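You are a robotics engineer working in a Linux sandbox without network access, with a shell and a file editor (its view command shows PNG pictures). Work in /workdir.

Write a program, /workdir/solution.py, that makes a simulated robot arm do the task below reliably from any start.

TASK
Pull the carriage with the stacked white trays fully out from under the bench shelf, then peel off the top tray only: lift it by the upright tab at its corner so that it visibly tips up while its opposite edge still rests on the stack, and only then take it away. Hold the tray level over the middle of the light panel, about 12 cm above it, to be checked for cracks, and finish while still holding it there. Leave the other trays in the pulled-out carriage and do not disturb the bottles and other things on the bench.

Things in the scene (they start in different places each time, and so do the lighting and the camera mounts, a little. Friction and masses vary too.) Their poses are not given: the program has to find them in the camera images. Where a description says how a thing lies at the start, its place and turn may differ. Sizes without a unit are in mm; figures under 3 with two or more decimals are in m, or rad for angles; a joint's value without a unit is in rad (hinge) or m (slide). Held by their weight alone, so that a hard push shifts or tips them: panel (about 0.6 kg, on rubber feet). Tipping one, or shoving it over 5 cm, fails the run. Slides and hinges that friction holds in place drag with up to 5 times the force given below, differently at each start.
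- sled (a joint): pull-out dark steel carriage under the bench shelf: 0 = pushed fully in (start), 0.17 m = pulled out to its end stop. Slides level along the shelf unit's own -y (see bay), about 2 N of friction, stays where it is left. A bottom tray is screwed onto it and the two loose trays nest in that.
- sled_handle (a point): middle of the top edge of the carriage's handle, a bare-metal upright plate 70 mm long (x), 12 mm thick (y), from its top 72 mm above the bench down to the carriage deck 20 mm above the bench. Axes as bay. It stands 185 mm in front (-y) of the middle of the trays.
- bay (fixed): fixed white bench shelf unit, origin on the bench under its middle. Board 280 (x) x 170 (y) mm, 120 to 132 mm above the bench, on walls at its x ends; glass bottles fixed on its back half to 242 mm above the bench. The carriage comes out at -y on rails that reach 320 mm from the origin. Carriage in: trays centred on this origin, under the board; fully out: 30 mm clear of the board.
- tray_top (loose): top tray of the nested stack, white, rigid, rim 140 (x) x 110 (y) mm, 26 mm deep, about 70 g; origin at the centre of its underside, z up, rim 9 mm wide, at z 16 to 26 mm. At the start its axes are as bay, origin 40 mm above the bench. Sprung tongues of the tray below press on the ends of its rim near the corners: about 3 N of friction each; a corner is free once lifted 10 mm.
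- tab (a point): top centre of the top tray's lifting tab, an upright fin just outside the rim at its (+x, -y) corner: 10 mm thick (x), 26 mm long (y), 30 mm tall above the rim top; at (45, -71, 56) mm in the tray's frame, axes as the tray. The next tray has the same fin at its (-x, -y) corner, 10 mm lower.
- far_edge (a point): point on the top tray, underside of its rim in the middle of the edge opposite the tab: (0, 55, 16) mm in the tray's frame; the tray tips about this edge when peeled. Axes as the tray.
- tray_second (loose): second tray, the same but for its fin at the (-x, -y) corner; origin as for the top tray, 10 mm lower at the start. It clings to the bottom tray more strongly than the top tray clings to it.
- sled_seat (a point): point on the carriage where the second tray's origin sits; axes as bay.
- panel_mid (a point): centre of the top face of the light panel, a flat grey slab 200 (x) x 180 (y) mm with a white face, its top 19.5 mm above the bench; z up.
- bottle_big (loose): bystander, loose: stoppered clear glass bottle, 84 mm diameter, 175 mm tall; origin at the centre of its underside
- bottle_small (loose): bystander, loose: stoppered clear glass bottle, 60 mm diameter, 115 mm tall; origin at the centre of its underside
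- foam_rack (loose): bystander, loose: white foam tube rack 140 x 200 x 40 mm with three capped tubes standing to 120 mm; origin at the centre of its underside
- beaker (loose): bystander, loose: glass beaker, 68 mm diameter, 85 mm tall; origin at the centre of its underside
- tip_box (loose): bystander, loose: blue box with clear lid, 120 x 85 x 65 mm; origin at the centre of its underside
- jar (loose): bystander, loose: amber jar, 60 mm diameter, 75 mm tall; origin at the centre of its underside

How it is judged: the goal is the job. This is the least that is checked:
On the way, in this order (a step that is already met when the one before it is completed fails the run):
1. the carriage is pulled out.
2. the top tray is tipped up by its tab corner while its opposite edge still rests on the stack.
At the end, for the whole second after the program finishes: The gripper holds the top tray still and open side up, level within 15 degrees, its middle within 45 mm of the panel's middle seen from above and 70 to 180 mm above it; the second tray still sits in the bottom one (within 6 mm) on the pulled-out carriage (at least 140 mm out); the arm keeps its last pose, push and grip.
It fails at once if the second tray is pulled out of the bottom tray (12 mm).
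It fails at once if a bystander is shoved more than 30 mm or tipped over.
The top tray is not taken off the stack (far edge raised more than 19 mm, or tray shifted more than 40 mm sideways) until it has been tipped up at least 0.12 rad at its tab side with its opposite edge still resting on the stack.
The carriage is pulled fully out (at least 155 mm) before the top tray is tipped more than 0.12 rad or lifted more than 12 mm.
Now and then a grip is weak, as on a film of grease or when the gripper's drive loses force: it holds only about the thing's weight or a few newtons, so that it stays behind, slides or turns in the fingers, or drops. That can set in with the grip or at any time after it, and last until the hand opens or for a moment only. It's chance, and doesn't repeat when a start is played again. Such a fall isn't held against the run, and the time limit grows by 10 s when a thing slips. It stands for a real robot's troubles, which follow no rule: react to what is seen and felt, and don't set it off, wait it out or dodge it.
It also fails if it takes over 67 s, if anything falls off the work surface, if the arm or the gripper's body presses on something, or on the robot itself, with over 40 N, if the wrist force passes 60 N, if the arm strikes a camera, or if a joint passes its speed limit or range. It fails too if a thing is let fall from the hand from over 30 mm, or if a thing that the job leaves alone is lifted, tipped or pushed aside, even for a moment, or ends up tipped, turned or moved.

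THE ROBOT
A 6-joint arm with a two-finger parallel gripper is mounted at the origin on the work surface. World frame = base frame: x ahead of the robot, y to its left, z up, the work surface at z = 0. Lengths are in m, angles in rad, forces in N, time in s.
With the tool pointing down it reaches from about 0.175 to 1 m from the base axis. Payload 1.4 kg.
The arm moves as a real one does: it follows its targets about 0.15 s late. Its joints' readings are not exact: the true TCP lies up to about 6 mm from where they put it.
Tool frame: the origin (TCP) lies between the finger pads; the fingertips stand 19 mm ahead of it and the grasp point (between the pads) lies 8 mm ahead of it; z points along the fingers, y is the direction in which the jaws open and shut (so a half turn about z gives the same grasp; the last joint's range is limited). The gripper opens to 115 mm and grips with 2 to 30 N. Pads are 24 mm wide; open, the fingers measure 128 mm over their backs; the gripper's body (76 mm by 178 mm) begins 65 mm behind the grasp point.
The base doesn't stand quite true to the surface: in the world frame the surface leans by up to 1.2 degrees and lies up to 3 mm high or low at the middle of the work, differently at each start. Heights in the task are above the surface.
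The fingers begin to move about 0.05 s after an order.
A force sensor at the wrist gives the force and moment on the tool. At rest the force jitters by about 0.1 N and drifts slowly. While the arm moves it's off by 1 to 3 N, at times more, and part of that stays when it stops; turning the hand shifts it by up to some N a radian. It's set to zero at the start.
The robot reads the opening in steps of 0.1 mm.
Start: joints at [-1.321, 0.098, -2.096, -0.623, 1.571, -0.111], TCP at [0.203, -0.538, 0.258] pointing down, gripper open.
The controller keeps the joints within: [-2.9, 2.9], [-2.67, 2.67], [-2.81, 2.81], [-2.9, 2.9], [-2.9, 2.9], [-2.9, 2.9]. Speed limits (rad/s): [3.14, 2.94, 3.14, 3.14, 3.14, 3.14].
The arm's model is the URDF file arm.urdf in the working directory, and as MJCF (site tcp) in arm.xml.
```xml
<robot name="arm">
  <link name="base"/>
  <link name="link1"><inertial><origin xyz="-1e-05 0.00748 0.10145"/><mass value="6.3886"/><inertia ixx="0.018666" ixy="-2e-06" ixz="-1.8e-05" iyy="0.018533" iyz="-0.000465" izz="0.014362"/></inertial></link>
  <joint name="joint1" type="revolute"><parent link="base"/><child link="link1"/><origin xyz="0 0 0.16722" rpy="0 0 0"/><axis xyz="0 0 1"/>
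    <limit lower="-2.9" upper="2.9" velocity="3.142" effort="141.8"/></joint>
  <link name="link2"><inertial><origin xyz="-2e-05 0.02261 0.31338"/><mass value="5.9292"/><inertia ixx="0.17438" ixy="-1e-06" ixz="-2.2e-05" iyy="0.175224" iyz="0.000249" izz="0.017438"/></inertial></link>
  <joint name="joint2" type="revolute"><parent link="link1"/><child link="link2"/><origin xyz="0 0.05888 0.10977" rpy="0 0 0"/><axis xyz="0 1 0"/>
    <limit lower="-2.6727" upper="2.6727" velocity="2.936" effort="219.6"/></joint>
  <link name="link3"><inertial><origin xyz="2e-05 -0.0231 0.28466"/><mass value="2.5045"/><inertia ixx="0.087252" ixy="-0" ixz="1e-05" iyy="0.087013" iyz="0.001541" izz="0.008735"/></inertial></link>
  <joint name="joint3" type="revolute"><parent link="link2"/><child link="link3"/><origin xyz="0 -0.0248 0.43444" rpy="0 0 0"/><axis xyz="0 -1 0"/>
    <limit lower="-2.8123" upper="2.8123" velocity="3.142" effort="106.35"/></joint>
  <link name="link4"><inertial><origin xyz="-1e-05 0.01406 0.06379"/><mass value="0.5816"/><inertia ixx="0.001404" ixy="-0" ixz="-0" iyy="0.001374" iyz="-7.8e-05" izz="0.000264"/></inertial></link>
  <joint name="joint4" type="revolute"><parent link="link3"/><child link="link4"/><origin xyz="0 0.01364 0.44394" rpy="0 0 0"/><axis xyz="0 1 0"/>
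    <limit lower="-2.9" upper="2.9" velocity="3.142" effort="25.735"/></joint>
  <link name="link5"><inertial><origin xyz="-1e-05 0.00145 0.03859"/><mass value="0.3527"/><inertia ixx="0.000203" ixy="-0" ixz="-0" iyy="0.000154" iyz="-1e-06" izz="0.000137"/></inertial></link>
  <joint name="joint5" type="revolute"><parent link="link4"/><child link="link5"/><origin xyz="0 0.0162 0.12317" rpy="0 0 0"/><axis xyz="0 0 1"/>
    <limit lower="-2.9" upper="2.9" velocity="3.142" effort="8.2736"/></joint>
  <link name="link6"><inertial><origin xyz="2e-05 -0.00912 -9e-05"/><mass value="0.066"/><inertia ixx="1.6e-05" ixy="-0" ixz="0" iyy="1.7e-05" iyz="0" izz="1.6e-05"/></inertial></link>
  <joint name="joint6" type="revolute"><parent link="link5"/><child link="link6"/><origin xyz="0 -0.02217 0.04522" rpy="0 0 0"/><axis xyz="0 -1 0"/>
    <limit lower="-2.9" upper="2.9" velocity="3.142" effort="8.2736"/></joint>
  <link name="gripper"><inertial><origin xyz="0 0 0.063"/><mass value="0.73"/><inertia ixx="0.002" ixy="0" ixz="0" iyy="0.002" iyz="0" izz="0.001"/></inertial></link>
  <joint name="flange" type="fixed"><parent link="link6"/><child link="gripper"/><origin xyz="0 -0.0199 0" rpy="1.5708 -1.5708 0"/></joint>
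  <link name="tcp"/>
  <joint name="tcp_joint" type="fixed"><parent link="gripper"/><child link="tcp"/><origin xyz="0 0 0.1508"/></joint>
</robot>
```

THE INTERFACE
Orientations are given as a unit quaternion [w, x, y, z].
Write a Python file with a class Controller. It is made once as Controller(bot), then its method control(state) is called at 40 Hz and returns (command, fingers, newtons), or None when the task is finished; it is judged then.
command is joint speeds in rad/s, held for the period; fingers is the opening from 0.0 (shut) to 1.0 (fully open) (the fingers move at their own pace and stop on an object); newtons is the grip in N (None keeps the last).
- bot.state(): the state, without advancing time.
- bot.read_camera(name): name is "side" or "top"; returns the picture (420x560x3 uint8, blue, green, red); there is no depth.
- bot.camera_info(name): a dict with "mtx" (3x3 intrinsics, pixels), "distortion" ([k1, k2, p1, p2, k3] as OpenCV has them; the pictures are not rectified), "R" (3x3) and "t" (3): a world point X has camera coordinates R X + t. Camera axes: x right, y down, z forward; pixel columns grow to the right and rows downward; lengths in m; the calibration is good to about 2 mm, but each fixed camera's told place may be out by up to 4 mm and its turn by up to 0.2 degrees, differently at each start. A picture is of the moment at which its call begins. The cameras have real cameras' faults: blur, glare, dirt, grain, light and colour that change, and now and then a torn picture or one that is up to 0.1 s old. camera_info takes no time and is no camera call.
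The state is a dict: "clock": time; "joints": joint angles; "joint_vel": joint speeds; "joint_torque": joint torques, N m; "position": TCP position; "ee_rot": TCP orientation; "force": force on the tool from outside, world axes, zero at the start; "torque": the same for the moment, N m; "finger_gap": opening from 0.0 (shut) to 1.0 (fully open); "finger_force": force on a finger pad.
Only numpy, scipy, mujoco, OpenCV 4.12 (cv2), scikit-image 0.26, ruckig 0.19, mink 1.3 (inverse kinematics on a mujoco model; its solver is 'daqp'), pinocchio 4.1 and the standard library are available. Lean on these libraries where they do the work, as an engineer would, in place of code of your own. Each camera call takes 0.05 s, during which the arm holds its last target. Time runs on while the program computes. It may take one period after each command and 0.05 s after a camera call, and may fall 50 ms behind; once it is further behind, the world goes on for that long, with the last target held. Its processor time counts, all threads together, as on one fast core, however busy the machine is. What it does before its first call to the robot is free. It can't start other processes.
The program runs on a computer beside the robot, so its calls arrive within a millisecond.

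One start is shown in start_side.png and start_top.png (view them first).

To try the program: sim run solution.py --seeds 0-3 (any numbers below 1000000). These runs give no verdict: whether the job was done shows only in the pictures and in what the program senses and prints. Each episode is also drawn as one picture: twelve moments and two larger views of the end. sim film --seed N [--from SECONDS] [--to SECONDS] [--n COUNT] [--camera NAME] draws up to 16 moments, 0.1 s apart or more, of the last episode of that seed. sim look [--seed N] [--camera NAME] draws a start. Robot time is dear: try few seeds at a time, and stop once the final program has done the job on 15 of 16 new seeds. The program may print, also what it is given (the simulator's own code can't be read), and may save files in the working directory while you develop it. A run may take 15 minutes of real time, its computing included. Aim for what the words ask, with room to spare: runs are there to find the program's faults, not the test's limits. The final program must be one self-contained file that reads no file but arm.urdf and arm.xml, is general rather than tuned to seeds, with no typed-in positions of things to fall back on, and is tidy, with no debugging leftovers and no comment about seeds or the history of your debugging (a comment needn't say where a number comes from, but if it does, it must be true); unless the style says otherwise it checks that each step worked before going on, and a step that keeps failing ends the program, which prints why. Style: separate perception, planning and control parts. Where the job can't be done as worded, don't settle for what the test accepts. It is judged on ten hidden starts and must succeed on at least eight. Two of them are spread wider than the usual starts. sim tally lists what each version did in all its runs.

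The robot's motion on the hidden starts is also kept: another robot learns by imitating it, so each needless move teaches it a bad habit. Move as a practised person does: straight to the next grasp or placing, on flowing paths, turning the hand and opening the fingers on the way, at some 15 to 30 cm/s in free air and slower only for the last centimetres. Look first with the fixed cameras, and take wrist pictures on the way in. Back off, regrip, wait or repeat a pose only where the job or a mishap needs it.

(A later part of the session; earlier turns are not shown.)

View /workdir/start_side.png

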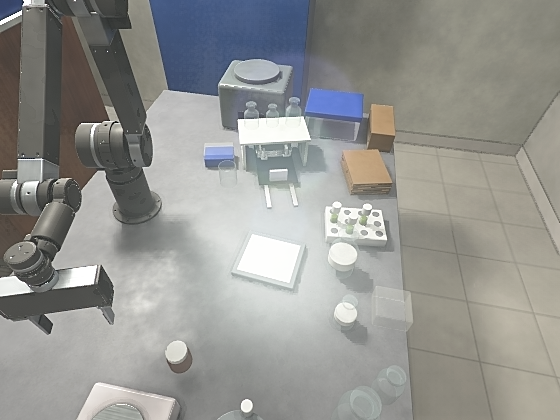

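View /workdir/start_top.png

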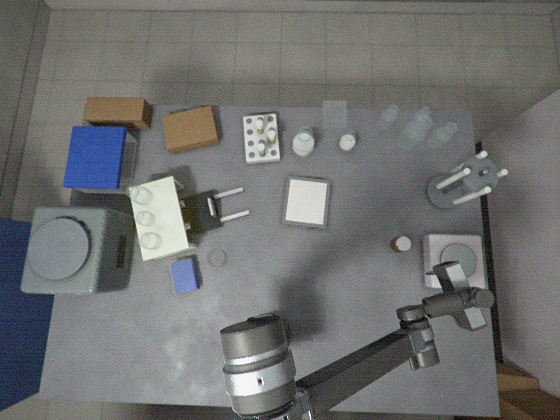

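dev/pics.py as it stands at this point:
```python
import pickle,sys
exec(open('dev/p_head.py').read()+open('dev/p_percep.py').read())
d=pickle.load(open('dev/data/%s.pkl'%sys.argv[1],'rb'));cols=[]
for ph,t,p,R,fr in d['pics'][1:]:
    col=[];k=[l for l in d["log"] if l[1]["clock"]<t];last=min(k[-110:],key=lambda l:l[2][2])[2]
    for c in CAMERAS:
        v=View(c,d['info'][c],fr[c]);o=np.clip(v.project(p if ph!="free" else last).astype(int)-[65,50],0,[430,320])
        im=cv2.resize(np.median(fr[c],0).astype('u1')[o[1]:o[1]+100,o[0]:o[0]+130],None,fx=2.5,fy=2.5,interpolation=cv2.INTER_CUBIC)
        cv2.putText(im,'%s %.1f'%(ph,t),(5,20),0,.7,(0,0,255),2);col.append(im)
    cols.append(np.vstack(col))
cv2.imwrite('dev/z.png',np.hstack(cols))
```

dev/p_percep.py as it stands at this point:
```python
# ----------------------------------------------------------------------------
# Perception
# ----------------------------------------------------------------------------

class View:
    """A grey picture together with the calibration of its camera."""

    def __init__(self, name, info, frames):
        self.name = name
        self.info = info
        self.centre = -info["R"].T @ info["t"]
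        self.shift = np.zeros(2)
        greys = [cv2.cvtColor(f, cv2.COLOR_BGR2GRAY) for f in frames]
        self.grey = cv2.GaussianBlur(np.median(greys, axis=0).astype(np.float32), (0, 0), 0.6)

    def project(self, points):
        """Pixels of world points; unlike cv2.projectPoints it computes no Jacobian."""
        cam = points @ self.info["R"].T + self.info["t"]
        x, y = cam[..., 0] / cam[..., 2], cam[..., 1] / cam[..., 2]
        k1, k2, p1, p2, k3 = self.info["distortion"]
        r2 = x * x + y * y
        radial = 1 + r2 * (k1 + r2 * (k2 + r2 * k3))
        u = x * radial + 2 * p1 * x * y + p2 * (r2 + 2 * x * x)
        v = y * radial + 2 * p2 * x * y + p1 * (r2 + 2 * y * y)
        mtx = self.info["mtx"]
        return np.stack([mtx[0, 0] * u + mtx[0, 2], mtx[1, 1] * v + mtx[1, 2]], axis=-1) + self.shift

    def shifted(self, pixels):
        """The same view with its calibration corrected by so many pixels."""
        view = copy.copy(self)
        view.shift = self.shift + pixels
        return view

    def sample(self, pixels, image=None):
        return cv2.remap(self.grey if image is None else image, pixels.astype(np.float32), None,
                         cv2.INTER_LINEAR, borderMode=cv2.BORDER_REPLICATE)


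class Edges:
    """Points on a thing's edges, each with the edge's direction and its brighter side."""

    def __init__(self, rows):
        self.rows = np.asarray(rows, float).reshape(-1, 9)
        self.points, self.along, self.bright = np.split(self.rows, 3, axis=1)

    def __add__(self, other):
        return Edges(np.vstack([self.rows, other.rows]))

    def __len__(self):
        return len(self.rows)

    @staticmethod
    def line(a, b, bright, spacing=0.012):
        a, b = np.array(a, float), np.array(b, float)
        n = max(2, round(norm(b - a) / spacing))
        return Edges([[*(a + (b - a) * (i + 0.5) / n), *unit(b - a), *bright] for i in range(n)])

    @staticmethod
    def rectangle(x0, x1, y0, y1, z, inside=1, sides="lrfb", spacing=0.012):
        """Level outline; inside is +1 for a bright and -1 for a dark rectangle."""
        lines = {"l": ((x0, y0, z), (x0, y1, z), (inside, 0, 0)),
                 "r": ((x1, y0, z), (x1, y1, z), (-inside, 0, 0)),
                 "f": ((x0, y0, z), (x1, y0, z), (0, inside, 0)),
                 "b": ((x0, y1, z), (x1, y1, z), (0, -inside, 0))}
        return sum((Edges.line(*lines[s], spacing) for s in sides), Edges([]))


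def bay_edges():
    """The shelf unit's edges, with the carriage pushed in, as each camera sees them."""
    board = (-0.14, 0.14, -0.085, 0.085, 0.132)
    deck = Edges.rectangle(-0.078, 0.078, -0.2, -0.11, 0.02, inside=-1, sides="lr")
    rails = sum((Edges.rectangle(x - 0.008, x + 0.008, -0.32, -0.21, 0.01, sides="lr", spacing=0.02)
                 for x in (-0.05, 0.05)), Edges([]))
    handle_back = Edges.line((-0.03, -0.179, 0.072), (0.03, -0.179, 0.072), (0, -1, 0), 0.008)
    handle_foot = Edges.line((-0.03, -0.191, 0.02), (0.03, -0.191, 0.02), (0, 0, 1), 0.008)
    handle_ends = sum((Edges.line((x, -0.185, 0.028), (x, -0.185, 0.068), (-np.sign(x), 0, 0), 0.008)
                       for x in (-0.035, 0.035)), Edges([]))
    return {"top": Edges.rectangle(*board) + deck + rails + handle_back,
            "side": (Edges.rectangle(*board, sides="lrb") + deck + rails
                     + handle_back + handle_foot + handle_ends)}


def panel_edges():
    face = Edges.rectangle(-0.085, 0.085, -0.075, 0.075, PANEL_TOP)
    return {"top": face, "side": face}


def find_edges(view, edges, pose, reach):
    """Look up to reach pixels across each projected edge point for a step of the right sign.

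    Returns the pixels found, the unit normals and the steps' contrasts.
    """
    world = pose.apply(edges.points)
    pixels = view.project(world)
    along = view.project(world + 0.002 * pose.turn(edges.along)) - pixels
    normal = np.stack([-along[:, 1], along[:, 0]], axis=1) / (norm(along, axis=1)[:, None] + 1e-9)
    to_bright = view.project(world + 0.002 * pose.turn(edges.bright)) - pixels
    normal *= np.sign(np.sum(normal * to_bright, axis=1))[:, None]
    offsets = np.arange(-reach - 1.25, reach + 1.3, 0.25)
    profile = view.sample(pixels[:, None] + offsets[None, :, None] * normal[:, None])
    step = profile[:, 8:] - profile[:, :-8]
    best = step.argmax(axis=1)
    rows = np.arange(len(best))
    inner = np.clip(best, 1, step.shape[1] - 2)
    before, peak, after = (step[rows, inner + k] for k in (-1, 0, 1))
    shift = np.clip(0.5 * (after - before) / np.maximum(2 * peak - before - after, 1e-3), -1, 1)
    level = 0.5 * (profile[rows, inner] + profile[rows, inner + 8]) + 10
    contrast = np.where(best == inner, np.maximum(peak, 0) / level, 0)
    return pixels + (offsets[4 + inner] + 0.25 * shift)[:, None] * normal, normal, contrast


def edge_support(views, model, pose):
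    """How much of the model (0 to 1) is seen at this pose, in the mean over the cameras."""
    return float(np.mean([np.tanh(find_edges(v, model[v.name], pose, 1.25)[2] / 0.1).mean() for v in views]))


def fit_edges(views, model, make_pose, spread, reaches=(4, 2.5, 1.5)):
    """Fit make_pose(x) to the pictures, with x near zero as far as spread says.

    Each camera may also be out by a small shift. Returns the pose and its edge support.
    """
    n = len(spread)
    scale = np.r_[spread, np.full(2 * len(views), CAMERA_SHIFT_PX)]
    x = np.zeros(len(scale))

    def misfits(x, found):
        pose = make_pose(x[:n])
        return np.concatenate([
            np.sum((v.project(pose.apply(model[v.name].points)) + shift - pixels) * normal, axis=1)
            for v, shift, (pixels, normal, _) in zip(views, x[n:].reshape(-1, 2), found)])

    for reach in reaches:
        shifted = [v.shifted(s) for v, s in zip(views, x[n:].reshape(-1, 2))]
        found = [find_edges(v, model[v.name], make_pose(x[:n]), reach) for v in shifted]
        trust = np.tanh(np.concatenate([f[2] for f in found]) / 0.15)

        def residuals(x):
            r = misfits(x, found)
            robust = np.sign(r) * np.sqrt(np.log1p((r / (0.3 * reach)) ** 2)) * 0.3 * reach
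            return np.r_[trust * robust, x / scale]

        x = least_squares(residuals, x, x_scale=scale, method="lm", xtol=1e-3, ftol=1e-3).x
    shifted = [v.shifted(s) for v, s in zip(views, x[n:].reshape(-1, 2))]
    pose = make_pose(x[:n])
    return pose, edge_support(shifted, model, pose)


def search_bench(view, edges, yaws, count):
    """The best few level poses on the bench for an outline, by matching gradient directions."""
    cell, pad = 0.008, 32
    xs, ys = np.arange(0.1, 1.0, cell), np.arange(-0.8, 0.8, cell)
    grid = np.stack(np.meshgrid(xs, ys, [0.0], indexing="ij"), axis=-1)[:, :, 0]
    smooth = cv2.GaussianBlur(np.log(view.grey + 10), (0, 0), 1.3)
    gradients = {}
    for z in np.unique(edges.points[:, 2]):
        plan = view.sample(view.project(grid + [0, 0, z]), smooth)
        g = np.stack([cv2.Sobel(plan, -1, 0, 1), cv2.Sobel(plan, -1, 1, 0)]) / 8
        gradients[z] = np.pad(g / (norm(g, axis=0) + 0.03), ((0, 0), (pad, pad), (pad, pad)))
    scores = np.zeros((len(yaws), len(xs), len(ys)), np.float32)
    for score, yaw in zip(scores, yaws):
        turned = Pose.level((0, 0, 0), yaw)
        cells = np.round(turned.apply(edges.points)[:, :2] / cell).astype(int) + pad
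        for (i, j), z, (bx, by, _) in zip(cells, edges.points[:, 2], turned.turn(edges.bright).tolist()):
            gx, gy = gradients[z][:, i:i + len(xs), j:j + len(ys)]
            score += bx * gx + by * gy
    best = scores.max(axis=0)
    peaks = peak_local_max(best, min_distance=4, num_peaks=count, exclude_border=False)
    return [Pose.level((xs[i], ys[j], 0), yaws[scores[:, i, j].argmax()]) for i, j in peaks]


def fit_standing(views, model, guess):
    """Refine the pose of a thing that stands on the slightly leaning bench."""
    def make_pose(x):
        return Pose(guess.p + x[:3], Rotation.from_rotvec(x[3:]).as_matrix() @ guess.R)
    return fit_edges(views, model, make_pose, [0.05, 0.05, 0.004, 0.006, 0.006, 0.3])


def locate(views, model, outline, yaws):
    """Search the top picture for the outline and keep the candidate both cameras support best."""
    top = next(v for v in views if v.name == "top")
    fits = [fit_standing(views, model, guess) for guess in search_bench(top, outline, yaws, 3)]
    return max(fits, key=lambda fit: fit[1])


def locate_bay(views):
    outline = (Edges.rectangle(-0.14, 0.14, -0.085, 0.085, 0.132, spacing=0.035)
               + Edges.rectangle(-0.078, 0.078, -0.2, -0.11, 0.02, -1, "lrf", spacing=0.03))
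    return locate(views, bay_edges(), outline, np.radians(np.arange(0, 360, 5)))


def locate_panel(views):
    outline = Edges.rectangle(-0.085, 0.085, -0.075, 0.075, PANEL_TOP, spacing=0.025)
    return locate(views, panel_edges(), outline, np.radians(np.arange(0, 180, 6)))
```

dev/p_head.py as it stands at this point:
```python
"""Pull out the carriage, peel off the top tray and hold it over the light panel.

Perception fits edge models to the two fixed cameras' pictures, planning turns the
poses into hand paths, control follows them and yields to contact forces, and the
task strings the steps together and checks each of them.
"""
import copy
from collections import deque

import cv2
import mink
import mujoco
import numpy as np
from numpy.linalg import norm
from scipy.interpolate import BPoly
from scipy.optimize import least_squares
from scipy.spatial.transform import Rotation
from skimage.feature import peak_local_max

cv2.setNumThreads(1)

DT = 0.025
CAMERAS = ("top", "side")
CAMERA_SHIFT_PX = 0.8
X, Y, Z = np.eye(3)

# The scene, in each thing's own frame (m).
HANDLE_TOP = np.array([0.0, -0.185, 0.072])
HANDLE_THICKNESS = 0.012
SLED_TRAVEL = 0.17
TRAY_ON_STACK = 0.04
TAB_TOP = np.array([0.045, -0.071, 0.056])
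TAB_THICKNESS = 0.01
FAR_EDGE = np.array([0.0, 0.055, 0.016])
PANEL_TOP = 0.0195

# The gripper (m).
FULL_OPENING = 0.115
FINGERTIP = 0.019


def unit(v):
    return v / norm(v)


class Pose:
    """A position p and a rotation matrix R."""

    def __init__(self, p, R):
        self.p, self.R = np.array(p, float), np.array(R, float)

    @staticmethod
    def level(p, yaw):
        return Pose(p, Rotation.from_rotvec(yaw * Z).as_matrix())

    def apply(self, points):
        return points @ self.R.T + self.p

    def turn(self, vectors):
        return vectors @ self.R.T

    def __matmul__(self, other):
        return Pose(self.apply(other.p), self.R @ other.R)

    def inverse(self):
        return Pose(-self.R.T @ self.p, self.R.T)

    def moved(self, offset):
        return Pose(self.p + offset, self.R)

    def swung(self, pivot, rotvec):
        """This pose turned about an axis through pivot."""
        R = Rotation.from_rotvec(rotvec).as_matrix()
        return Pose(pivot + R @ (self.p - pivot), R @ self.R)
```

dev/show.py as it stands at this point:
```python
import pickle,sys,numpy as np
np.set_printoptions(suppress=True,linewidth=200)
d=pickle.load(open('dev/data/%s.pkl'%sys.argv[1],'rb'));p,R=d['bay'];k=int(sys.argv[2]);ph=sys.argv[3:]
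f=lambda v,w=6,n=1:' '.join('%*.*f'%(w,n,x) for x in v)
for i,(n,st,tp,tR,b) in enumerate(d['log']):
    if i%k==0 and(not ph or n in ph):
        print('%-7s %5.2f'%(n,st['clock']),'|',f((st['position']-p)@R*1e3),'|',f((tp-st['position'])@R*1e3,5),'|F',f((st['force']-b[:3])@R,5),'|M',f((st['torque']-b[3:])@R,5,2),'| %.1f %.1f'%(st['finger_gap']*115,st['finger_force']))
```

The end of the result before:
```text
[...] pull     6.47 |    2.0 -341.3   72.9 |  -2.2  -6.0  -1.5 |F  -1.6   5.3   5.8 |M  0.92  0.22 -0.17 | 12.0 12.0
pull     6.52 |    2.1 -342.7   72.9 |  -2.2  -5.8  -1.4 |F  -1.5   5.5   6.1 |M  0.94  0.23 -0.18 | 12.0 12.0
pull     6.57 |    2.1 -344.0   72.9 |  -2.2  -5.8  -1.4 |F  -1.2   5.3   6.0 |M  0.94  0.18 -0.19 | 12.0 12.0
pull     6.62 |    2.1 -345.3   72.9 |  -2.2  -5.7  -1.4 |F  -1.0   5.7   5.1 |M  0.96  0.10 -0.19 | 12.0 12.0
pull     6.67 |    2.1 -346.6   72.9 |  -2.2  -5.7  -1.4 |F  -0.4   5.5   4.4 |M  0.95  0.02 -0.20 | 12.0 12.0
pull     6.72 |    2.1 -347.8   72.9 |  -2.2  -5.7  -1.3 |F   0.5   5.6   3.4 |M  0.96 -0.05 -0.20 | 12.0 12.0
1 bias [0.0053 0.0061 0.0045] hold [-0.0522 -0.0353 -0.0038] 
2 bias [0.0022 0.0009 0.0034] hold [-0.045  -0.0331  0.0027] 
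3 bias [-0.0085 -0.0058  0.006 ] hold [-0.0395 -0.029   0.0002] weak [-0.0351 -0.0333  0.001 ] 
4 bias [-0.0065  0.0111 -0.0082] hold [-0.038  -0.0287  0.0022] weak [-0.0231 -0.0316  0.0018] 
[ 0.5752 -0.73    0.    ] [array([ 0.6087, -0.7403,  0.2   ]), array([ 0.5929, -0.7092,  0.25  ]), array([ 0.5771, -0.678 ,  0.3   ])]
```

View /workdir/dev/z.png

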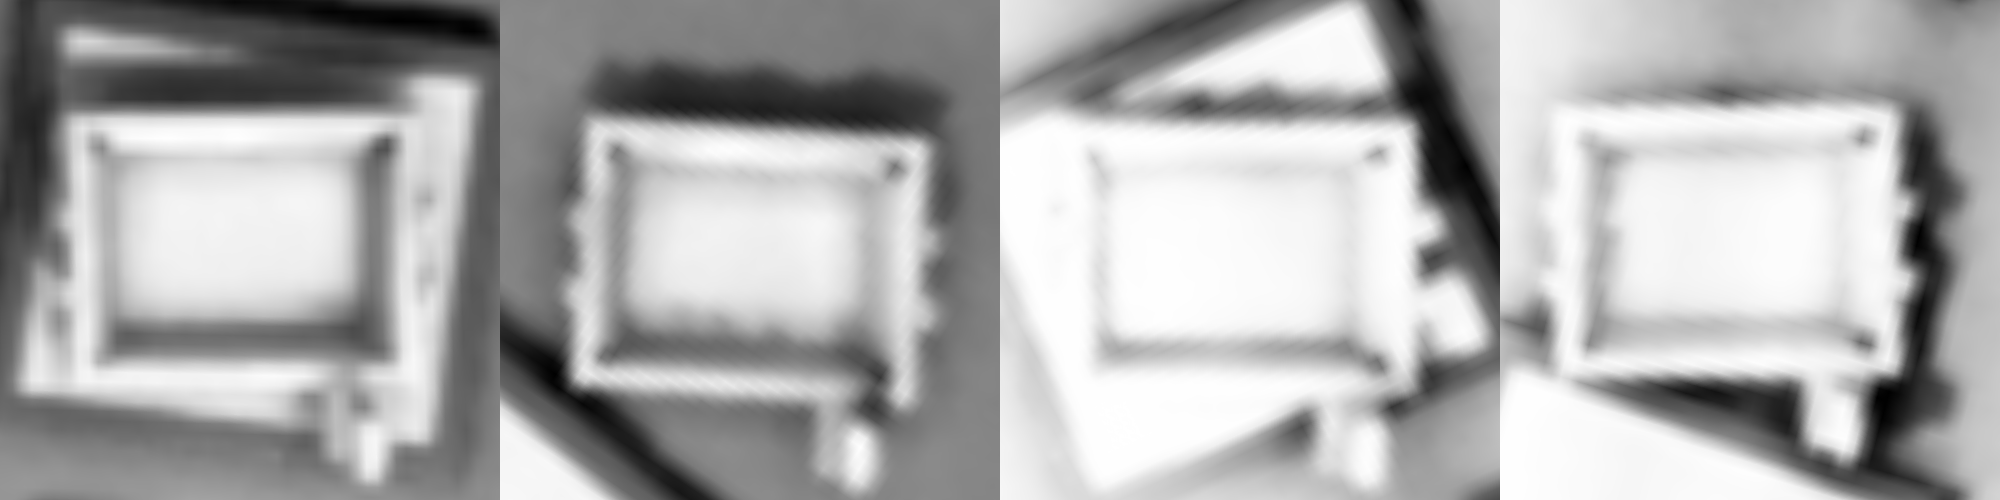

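```bash
cd /workdir; python3 - <<'E'
p='dev/p_percep.py';s=open(p).read()
a=s.index("def search_bench");b=s.index("    grid = np.stack(np.meshgrid(xs")
s=s[:a]+'''def search_bench(view, edges, yaws, count, area=WORK_AREA, cell=0.008):
    """The best few level poses on the bench for an outline, by matching gradient directions."""
    pad = int(norm(edges.points[:, :2], axis=1).max() / cell) + 2
    xs, ys = (np.arange(low, high, cell) for low, high in zip(*area))
'''+s[b:]
s=s.replace("(0, 0), 1.3)","(0, 0), 160 * cell)")
s=s.replace('''class View:''','''WORK_AREA = ((0.1, -0.8), (1.0, 0.8))
CAMERA_SHIFT_PX = 0.8


class View:''',1)
s=s.replace('''def fit_standing(views, model, guess):
    """Refine the pose of a thing that stands on the slightly leaning bench."""''','''def fit_standing(views, model, guess, height=0.004, lean=0.006):
    """Refine the pose of a standing thing whose height and lean are known to about so much."""''').replace("[0.05, 0.05, 0.004, 0.006, 0.006, 0.3]","[0.05, 0.05, height, lean, lean, 0.3]")
s=s.replace('''def find_edges(''','''def tab_edges():
    x, y, z = TAB_TOP
    return (Edges.rectangle(x - 0.005, x + 0.005, y - 0.013, y + 0.013, z, sides="lrf", spacing=0.006)
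            + Edges.rectangle(x - 0.011, x + 0.011, y - 0.013, y + 0.013, 0.024, sides="lrf", spacing=0.006))


def tray_edges(spacing=0.008):
    rim = (Edges.rectangle(-0.07, 0.07, -0.055, 0.055, 0.026, spacing=spacing)
           + Edges.rectangle(-0.061, 0.061, -0.046, 0.046, 0.026, inside=-1, spacing=spacing))
    return {"top": rim + tab_edges(), "side": rim + tab_edges()}


def find_edges(''')
s+='''def locate_tray(views, near):
    """Poses that an upright tray lying around the point near may have, with their support."""
    top = next(v for v in views if v.name == "top")
    model, tab = tray_edges(), {name: tab_edges() for name in CAMERAS}
    area = (near[:2] - 0.33, near[:2] + 0.33)
    fits = []
    for guess in search_bench(top, tray_edges(0.02)["top"], np.radians(np.arange(0, 360, 5)), 4, area, 0.004):
        for flip in (0, np.pi):
            for z in (0.0, 0.02, 0.04):
                rim = guess.apply(0.026 * Z)
                raised = guess.moved((top.centre - rim) * z / (top.centre - rim)[2]) @ Pose.level((0, 0, 0), flip)
                pose, support = fit_standing(views, model, raised, height=0.01, lean=0.1)
                fits.append((pose, support, edge_support(views, tab, pose)))
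    return sorted(fits, key=lambda fit: -fit[1])


'''
open(p,'w').write(s)
p='dev/p_head.py';s=open(p).read();s=s.replace("CAMERA_SHIFT_PX = 0.8\n","");open(p,'w').write(s)
E
cat > dev/t3.py <<'E'
import pickle,sys,time
exec(open('dev/p_head.py').read()+open('dev/p_percep.py').read())
np.set_printoptions(suppress=True,precision=3)
G=Pose(TAB_TOP+[0,0,-.004],np.column_stack([np.cross(-X,-Z),-X,-Z]))
for n in('x03','x04'):
    d=pickle.load(open('dev/data/%s.pkl'%n,'rb'))
    for ph,t,p,R,fr in d['pics']:
        if ph!='free':continue
        k=[l for l in d["log"] if l[1]["clock"]<t];l=min(k[-130:],key=lambda l:l[2][2]);T=Pose(l[2],l[3])@G.inverse()
        V=[View(c,d['info'][c],fr[c]) for c in CAMERAS];t0=time.time();F=locate_tray(V,T.p+[.05,.05,0]);print(n,t,time.time()-t0)
        for P,s,st in F[:9]:
            E=T.inverse()@P;print('   ',(E.p*1e3).round(),Rotation.from_matrix(E.R).as_euler('xyz'),'%.2f %.2f'%(s,st))
E
OMP_NUM_THREADS=1 python3 dev/t3.py
cat > dev/t4.py <<'E'
import pickle,sys,time
exec(open('dev/p_head.py').read()+open('dev/p_percep.py').read())
np.set_printoptions(suppress=True,precision=2,linewidth=200)
G=Pose(TAB_TOP+[0,0,-.004],np.column_stack([np.cross(-X,-Z),-X,-Z]))
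spec=mujoco.MjSpec.from_file('arm.xml');gb=spec.body('gripper');B=mujoco.mjtGeom
gb.add_geom(type=B.mjGEOM_BOX,size=[.043,.094,.045],pos=[0,0,.054])
gb.add_geom(type=B.mjGEOM_BOX,size=[.016,.022,.04],pos=[0,0,.133])
gb.add_geom(type=B.mjGEOM_CAPSULE,size=[.036,0,0],fromto=[0,0,0,0,0,-.06])
spec.body('link4').add_geom(type=B.mjGEOM_CAPSULE,size=[.038,0,0],fromto=[0,.016,0,0,.016,.17])
spec.body('link4').add_geom(type=B.mjGEOM_CAPSULE,size=[.048,0,0],fromto=[0,.0,0,0,-.08,0])
spec.body('link3').add_geom(type=B.mjGEOM_CAPSULE,size=[.05,0,0],fromto=[0,-.03,0,0,-.03,.44])
m=spec.compile();D=mujoco.MjData(m);gid=np.zeros(1,np.int32)
def vis(v,e,T):
    return Edges(e.rows[[mujoco.mj_ray(m,D,v.centre,unit(w-v.centre),None,1,-1,gid)<0 or mujoco.mj_ray(m,D,v.centre,unit(w-v.centre),None,1,-1,gid)>norm(w-v.centre) for w in T.apply(e.points)]])
tiles=[]
for n in sys.argv[1:]:
    d=pickle.load(open('dev/data/%s.pkl'%n,'rb'))
    for ph,t,p,R,fr in d['pics']:
        if ph not in('hold','weak'):continue
        k=[l for l in d["log"] if l[1]["clock"]<=t][-1];D.qpos[:]=k[1]['joints'];mujoco.mj_forward(m,D)
        H=Pose(p,R);T=H@G.inverse();V=[View(c,d['info'][c],fr[c]) for c in CAMERAS];piv=H.apply(.008*Z);out=[]
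        rim=Edges(tray_edges()['top'].rows[:-len(tab_edges())])
        for th in np.radians([0,20,40]):
            T0=T.swung(piv,-th*T.R[:,0]);mod={v.name:vis(v,rim,T0) for v in V}
            P,s=fit_edges(V,mod,lambda x:T0.swung(piv,-x[3]*T.R[:,0]).moved(x[:3]),[.003,.004,.004,.3],(3,2,1.5))
            out.append((s,-np.degrees(Rotation.from_matrix(T.R.T@P.R).as_rotvec()[0]),P,mod))
        print(n,ph,['%.2f %.0f %s'%(o[0],o[1],[len(e) for e in o[3].values()]) for o in out])
        s,_,P,mod=max(out,key=lambda o:o[0]);col=[]
        for v in V:
            c=v.project(T.p).astype(int)-45
            im=cv2.resize(v.grey[c[1]:c[1]+90,c[0]:c[0]+90].astype('u1'),(270,270),interpolation=cv2.INTER_CUBIC);im=cv2.cvtColor(im,cv2.COLOR_GRAY2BGR)
            for q in v.project(P.apply(mod[v.name].points)): cv2.circle(im,tuple(((q-c+.5)*3-.5).round().astype(int)),1,(0,0,255),-1)
            col.append(im)
        tiles.append(np.vstack(col))
if len(tiles)%2:tiles.append(tiles[0]*0)
cv2.imwrite('dev/z.png',np.vstack([np.hstack(tiles[0::2]),np.hstack(tiles[1::2])]))
E
python3 dev/t4.py x01 x02 x03 x04
```

View /workdir/dev/z.png

```text
x03 22.4667 3.6077170372009277
    [-5. -0.  3.] [ 0.004 -0.012  0.013] 0.72 0.70
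    [-5.  1. -1.] [ 0.004 -0.016  0.014] 0.72 0.66
    [-5.  1. -1.] [-0.003  0.027 -3.134] 0.63 0.17
    [-5. -0.  3.] [-0.002  0.029 -3.136] 0.63 0.19
    [ -6.  -7. -21.] [ 0.023 -0.007  0.023] 0.60 0.33
    [ -7.  -6. -19.] [ 0.012 -0.005 -3.132] 0.54 0.21
    [-55.  11. -25.] [0.008 0.049 1.458] 0.33 0.33
    [-53.  10. -19.] [-0.004 -0.179 -1.642] 0.33 0.05
    [-59.  14.  17.] [0.011 0.113 1.452] 0.31 0.36
x03 33.0167 3.0296216011047363
    [  0.  -9. -24.] [ 0.036 -0.005 -0.056] 0.83 0.93
    [  1.  -8. -27.] [ 0.038 -0.007 -0.055] 0.83 0.89
    [  1.  -8. -27.] [-0.043  0.005  3.088] 0.70 0.07
    [ -0.  -9. -24.] [-0.041  0.002  3.088] 0.70 0.04
    [-4. -4. -4.] [ 0.039  0.056 -0.068] 0.66 0.73
    [-4. -4. -4.] [-0.045 -0.072  3.081] 0.55 0.02
    [-15. -22. -27.] [-0.013 -0.031  1.505] 0.52 0.38
    [-17. -25. -18.] [-0.007  0.087  1.492] 0.51 0.36
    [-20. -22.   3.] [0.043 0.099 1.497] 0.50 0.46
x04 21.4417 3.3565266132354736
    [-1. -1. -4.] [0.068 0.017 0.003] 0.44 0.53
    [-2. -0. -8.] [0.068 0.023 0.003] 0.43 0.52
    [-7. -3. 10.] [0.041 0.02  0.002] 0.39 0.55
    [-1. -1. -4.] [-0.053 -0.024 -3.141] 0.39 0.14
    [-2. -1. -8.] [-0.015 -0.038  3.132] 0.37 0.11
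    [-7. -4. 12.] [-0.003  0.     3.139] 0.33 0.17
    [-93. 324.  -4.] [ 0.017  0.05  -1.755] 0.29 0.78
    [-103.  324.   16.] [ 0.026 -0.104 -1.585] 0.29 0.50
    [-98. 328. -20.] [-0.094 -0.026 -1.658] 0.28 0.65
x04 31.7917 3.540919780731201
    [ -3.  -2. -26.] [ 0.009  0.003 -0.002] 0.60 0.50
    [ -3.  -1. -31.] [ 0.005  0.004 -0.001] 0.60 0.54
    [169. 297.   2.] [-0.158  0.028  2.395] 0.58 0.26
    [171. 300.  -5.] [-0.167 -0.015  2.415] 0.56 0.20
    [170. 297.   2.] [ 0.159 -0.022 -0.747] 0.56 0.14
    [171. 300.  -4.] [ 0.171  0.016 -0.728] 0.54 0.13
    [170. 302. -13.] [ 0.068  0.082 -0.731] 0.51 0.14
    [168. 301. -17.] [ 0.018 -0.098  2.432] 0.51 0.23
    [ -3.  -1. -31.] [-0.02  -0.013 -3.14 ] 0.51 0.06
x01 hold ['0.79 -1 [67, 17]', '0.78 1 [65, 18]', '0.32 46 [57, 30]']
x01 weak ['0.22 -15 [67, 17]', '0.22 9 [65, 18]', '0.32 47 [57, 30]']
x02 hold ['0.57 3 [31, 43]', '0.46 22 [26, 44]', '0.40 34 [20, 60]']
x02 weak ['0.07 1 [31, 43]', '0.15 21 [26, 44]', '0.17 45 [20, 60]']
Traceback (most recent call last):
  File "/workdir/dev/t4.py", line 25, in <module>
    P,s=fit_edges(V,mod,lambda x:T0.swung(piv,-x[3]*T.R[:,0]).moved(x[:3]),[.003,.004,.004,.3],(3,2,1.5))
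        ~~~~~~~~~^^^^^^^^^^^^^^^^^^^^^^^^^^^^^^^^^^^^^^^^^^^^^^^^^^^^^^^^^^^^^^^^^^^^^^^^^^^^^^^^^^^^^^^^
  File "<string>", line 225, in fit_edges
  File "<string>", line 191, in find_edges
  File "<string>", line 114, in sample
cv2.error: OpenCV(4.12.0) /io/opencv/modules/imgproc/src/imgwarp.cpp:1703: error: (-215:Assertion failed) !_map1.empty() in function 'remap'
```

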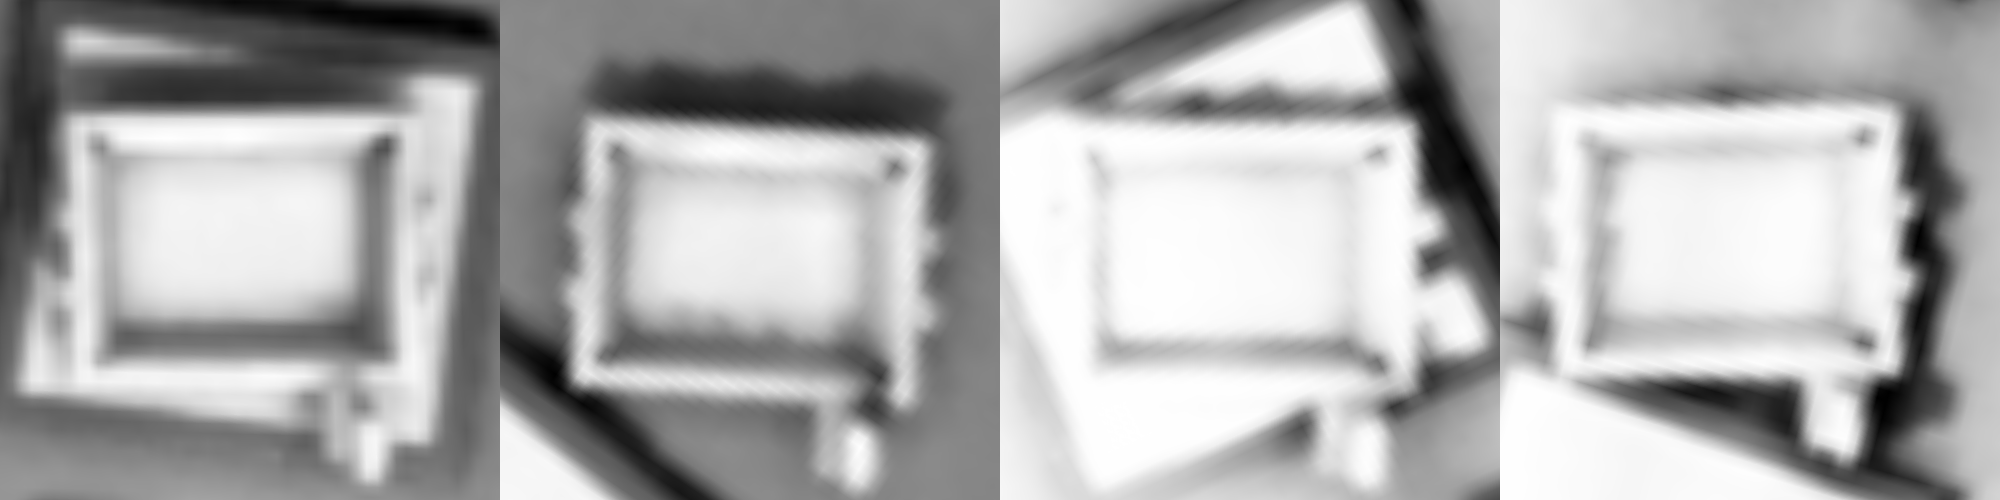

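```bash
cd /workdir; python3 - <<'E'
p='dev/p_percep.py';s=open(p).read()
s=s.replace('''        self.grey = cv2.GaussianBlur(np.median(greys, axis=0).astype(np.float32), (0, 0), 0.6)
''','''        grey = cv2.GaussianBlur(np.median(greys, axis=0).astype(np.float32), (0, 0), 0.6)
        haze = np.percentile(grey[::4, ::4], 1)
        self.grey = np.maximum(grey - np.float32(haze), 0)
''')
open(p,'w').write(s)
E
sed -i 's/P,s=fit_edges(V,mod/P,s=fit_edges([v for v in V if len(mod[v.name])>8],mod/' dev/t4.py; python3 dev/t4.py x01 x02 x03 x04
```

View /workdir/dev/z.png

```text
x01 hold ['0.81 -1 [67, 17]', '0.80 1 [65, 18]', '0.32 46 [57, 30]']
x01 weak ['0.25 -15 [67, 17]', '0.25 7 [65, 18]', '0.34 47 [57, 30]']
x02 hold ['0.61 3 [31, 43]', '0.49 22 [26, 44]', '0.43 36 [20, 60]']
x02 weak ['0.09 5 [31, 43]', '0.16 21 [26, 44]', '0.18 45 [20, 60]']
x03 hold ['0.49 8 [63, 0]', '0.61 25 [61, 0]', '0.62 36 [44, 0]']
x03 weak ['0.53 9 [64, 0]', '0.86 29 [61, 0]', '0.93 31 [44, 0]']
x03 hold ['0.47 5 [64, 0]', '0.55 20 [61, 0]', '0.60 44 [44, 0]']
x04 hold ['0.49 4 [71, 37]', '0.38 16 [67, 2]', '0.27 39 [61, 0]']
x04 weak ['0.10 2 [71, 37]', '0.35 34 [67, 2]', '0.37 35 [61, 0]']
x04 hold ['0.45 2 [71, 37]', '0.51 14 [67, 2]', '0.35 38 [61, 0]']
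```

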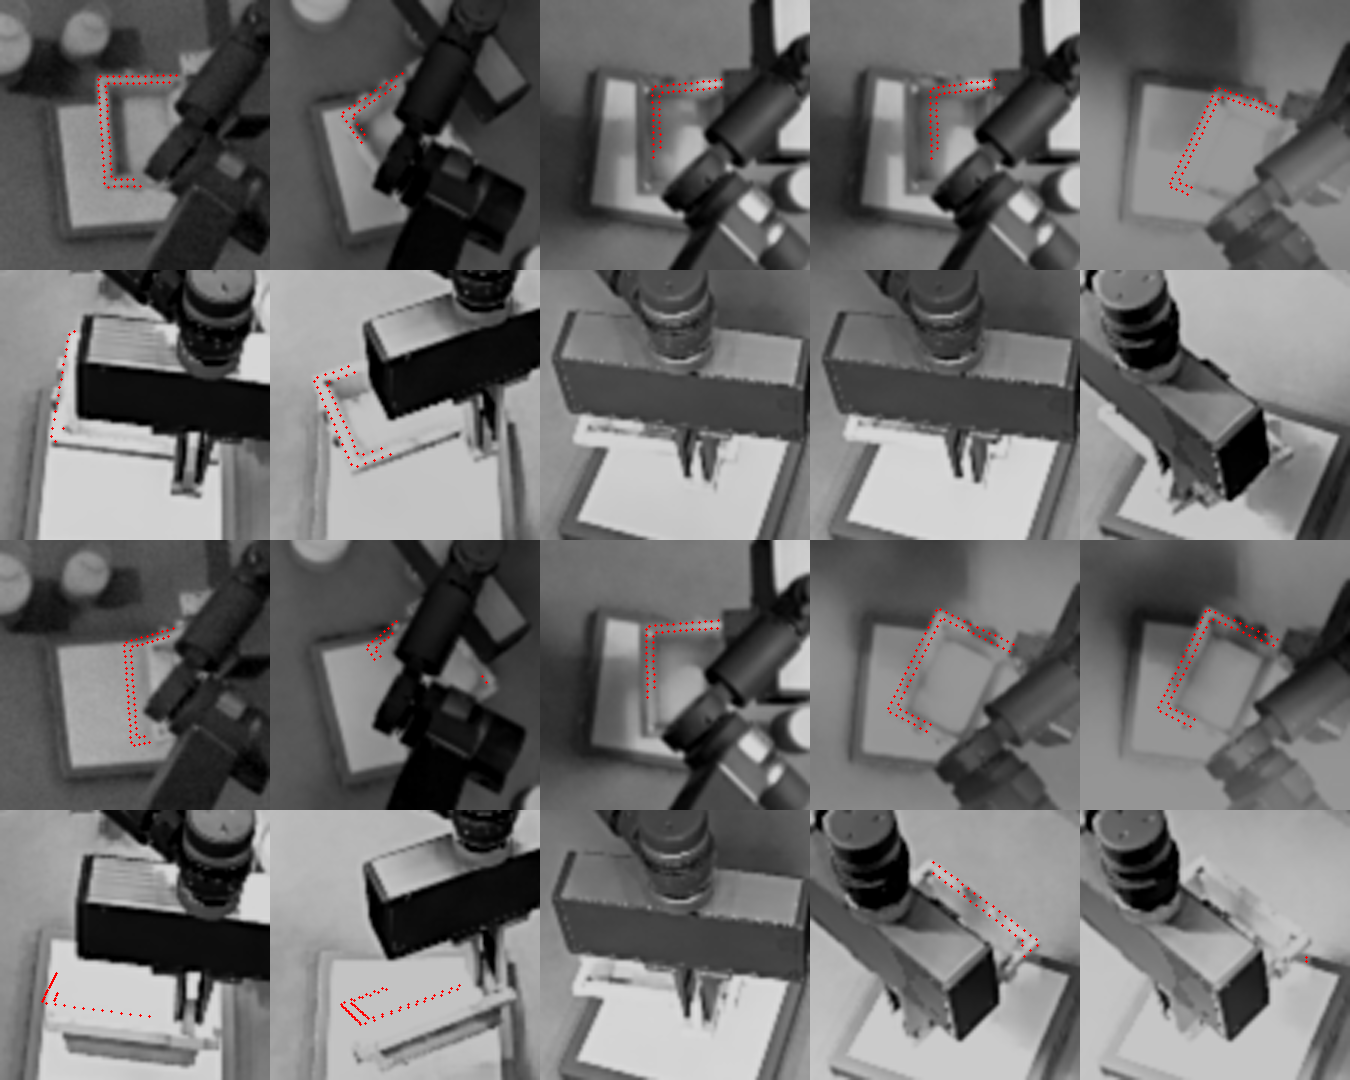

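```bash
cd /workdir; cat > dev/t5.py <<'E'
import pickle,numpy as np
from scipy.spatial.transform import Rotation
np.set_printoptions(suppress=True,precision=1,linewidth=200)
for n in (3,4):
    d=pickle.load(open('dev/data/x%02d.pkl'%n,'rb'));Rb=d['bay'][1];L=d['log']
    t=np.array([l[1]['clock'] for l in L]);R=Rotation.from_quat([np.roll(l[1]['ee_rot'],-1) for l in L]).as_matrix();M=np.array([l[1]['torque'] for l in L]);P=np.array([l[1]['position'] for l in L]);gap=np.array([l[1]['finger_gap']*115 for l in L])
    V=np.gradient(P,.025,axis=0);A=np.gradient(V,.025,axis=0);z=R[:,:,2]
    free=gap>44
    g=np.cross(z,[0,0,-1]);a=np.cross(z,-A)
    Xm=np.stack([g[free].ravel(),a[free].ravel()],1);k=np.linalg.lstsq(Xm,(M[free]-M[free].mean(0)).ravel(),rcond=None)[0];print(k*1000)
    C=(M-.56*g-k[1]*a)@Rb;print('std raw',M[free].std(0)*1e3,'comp',C[free].std(0)*1e3)
    for i in range(0,len(L)-20,20):
        s=slice(i,i+20)
        if free[s].all() or L[i][0] in('hold','carry','weak'):print('%-6s %.1f'%(L[i][0],t[i]),'yaw %.2f'%np.arctan2(R[i,1,1],R[i,0,1]),C[s].mean(0)*1e3,C[s].std(0)*1e3,'free' if free[s].all() else '')
E
python3 dev/t5.py
```

```text
[94.9 59.2]
std raw [21.4 13.3  7.9] comp [15.3 10.   8. ]
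reach  0.0 yaw -2.78 [ 3.8 -5.9 -1.2] [6.5 7.5 5.3] free
reach  1.1 yaw -2.78 [  2.4 -10.5   0.3] [4.7 7.5 5.7] free
reach  1.6 yaw -2.75 [ 7.6 -8.3 -1.5] [6.4 4.8 5. ] free
reach  2.1 yaw -2.68 [ 6.2 -9.4 -2.9] [7.3 6.6 5.8] free
reach  2.6 yaw -2.55 [11.6 -7.  -4.3] [6.  7.9 5.7] free
reach  3.1 yaw -2.34 [20.2 -4.7 -7.3] [5.5 5.8 7. ] free
reach  3.6 yaw -2.00 [25.8  2.6 -6.6] [6.8 7.4 6.9] free
reach  4.1 yaw -1.61 [26.3  5.4 -8.7] [ 6.3 10.3  7.4] free
totab  8.1 yaw -1.59 [24.5  4.1 -3.9] [8.5 8.  6.7] free
totab  8.6 yaw -2.31 [-1.9 -9.5  0.6] [10.3  7.   6.9] free
totab  9.1 yaw -3.13 [-10.9  -6.6   4.3] [5.8 6.5 6.1] free
carry  11.7 yaw 3.12 [ -6.5 -28.5  10. ] [14.4 10.4  6.6] 
carry  12.2 yaw 3.12 [-51.7 -24.8   9. ] [6.8 6.7 5.8] 
carry  12.7 yaw 3.12 [-55.3 -30.5   7.6] [7.2 5.7 5.9] 
carry  13.2 yaw 3.12 [-52.8 -31.5   8.6] [7.2 6.8 6.2] 
carry  13.7 yaw 3.12 [-52.2 -34.3  10.6] [8.  6.1 5.6] 
carry  14.2 yaw 3.12 [-57.1 -35.5   9.7] [7.2 7.1 6.1] 
hold   14.7 yaw 3.12 [-49.4 -32.    5.5] [ 6.5 12.9  3.8] 
weak   15.4 yaw 3.12 [-42.6 -31.7   6.2] [ 9.6 10.5  4.7] 
weak   15.9 yaw 3.12 [-43.8 -38.5   6.2] [5.9 6.2 6.4] 
lay    20.2 yaw 3.12 [-9.  -8.7  6.3] [5.9 6.1 7.3] free
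lay    20.7 yaw 3.12 [-2.3 -5.8  1.9] [7.9 5.3 5.3] free
lay    21.2 yaw 3.12 [ -7.7 -13.9   1.6] [7.  5.7 6.1] free
lay    21.7 yaw 3.12 [ -8.5 -12.4   2.6] [6.8 5.5 5.8] free
lay    22.2 yaw 3.12 [ -7.2 -11.3   2.2] [5.2 6.8 7.1] free
again  23.0 yaw 3.12 [-13.3 -17.    4.2] [7.  7.4 6.7] free
again  23.5 yaw 3.12 [-14.9 -17.2   8.6] [5.9 7.5 4.7] free
again  24.0 yaw 3.12 [-11.  -16.3   7.3] [7.3 7.7 5.9] free
again  24.5 yaw 3.12 [-14.9 -19.4   5.8] [9.9 6.3 4.8] free
again  25.0 yaw 3.12 [-10.8 -19.    3.2] [5.5 7.  4.2] free
hold   27.5 yaw 3.12 [-48.8 -36.8   4.7] [5.3 5.8 5.4] 
hold   28.0 yaw 3.12 [-51.4 -37.8   2.3] [5.2 7.3 6.1] 
hold   28.7 yaw 3.14 [-36.1 -43.4   0.2] [11.1  6.5  7.3] 
hold   29.2 yaw -2.83 [-10.7 -56.1   0.2] [9.5 8.1 5.8] 
hold   29.7 yaw -2.57 [-12.6 -59.1  -1.7] [5.7 5.9 6. ] 
hold   30.2 yaw -2.57 [ -1.6 -31.2   1.3] [11.  18.3  4.7] 
hold   30.7 yaw -2.57 [  4.  -14.2   1.8] [6.5 7.9 7.3] free
hold   31.2 yaw -2.58 [  8.  -11.9   0.2] [5.  5.9 5. ] free
hold   31.7 yaw -2.58 [  8.8 -11.2  -3.7] [5.9 7.5 5.9] free
hold   32.2 yaw -2.58 [  8.4 -10.1  -0.3] [7.2 7.9 6.1] free
[379.4  56. ]
std raw [16.9 10.   6.8] comp [7.1 6.6 6.8]
reach  0.0 yaw -2.78 [-0.2 -2.8 -2.9] [6.  6.6 7.5] free
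reach  1.0 yaw -2.78 [ 0.7 -1.4 -0.9] [5.9 5.8 4.9] free
reach  1.5 yaw -2.76 [ 1.3  1.5 -5.2] [5.7 5.1 4.3] free
reach  2.0 yaw -2.70 [ 0.7  3.8 -1.9] [5.9 7.5 5.6] free
reach  2.5 yaw -2.58 [ 1.9  1.4 -1.8] [4.7 5.8 5.9] free
reach  3.0 yaw -2.38 [ 4.6  1.7 -0.7] [7.4 5.2 5.5] free
reach  3.5 yaw -2.09 [4.  0.6 1.3] [6.5 5.9 4.8] free
totab  7.5 yaw -2.21 [ 1.2  8.8 -1. ] [7.8 6.3 6.1] free
totab  8.0 yaw 3.07 [ -4.7   7.6 -10.1] [6.4 6.1 6.5] free
carry  10.6 yaw 2.65 [113.9 -30.6 -26.9] [147.8  35.5  28.2] 
carry  11.1 yaw 2.65 [-20.4 -12.1  -4.4] [23.2  8.5  5.1] 
carry  11.6 yaw 2.65 [-41.2 -17.7  -7.2] [5.7 7.6 6. ] 
carry  12.1 yaw 2.65 [-44.3 -17.5  -2.3] [5.1 5.  5.2] 
carry  12.6 yaw 2.65 [-45.3 -19.1  -5.2] [8.9 6.1 4.7] 
carry  13.1 yaw 2.64 [-49.2 -20.4  -6.1] [8.3 6.2 6.8] 
hold   13.6 yaw 2.65 [-42.9 -17.3  -5.3] [5.6 7.1 6.9] 
weak   14.1 yaw 2.65 [-28.4 -21.3  -6.4] [13.3 11.6  5.7] 
weak   14.8 yaw 2.65 [-30.2 -20.4  -6.3] [5.4 6.1 6. ] 
lay    19.1 yaw 2.65 [-5.   6.3 -6.8] [4.8 5.8 5.4] free
lay    19.6 yaw 2.64 [-1.9  5.6 -7.7] [4.6 6.4 4.7] free
lay    20.1 yaw 2.64 [-2.4  5.8 -5.7] [6.2 5.3 5.3] free
lay    20.6 yaw 2.64 [-0.4  5.9 -7. ] [7.8 5.  5.6] free
lay    21.1 yaw 2.65 [-4.7  8.2 -4.4] [6.4 6.7 5.5] free
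again  21.9 yaw 2.65 [-5.9  6.4 -7.1] [5.4 5.1 5.5] free
again  22.4 yaw 2.65 [-5.6  6.8 -7.5] [8.4 5.4 6.5] free
again  22.9 yaw 2.64 [-6.1  6.9 -6.7] [5.2 5.9 7.5] free
again  23.4 yaw 2.64 [-5.7  8.7 -6.7] [5.2 6.8 5.2] free
again  23.9 yaw 2.64 [ -4.    5.  -10.3] [4.2 6.5 5.3] free
hold   26.4 yaw 2.65 [-44.8 -20.2  -5.7] [5.3 5.1 5.1] 
hold   26.9 yaw 2.65 [-50.3 -19.7  -6.4] [7.5 5.6 5.4] 
hold   27.6 yaw 2.68 [-34.1 -29.9  -6.5] [9.9 4.8 5.7] 
hold   28.1 yaw -3.11 [-14.4 -42.3  -2.2] [ 6.1 10.4  6.3] 
hold   28.6 yaw -2.90 [-15.8 -46.6  -4.7] [8.3 5.1 5.8] 
hold   29.1 yaw -2.90 [-2.7 -6.9 -3.7] [ 8.  18.1  6.2] 
hold   29.6 yaw -2.90 [-1.5  0.9 -3.3] [5.4 5.9 6.4] free
hold   30.1 yaw -2.90 [-3.3  2.3  0.7] [4.6 4.9 6.3] free
hold   30.6 yaw -2.90 [-0.6  2.1 -3. ] [7.6 6.  6.2] free
hold   31.1 yaw -2.90 [-1.9  3.8 -3.5] [5.3 4.1 4.8] free
```

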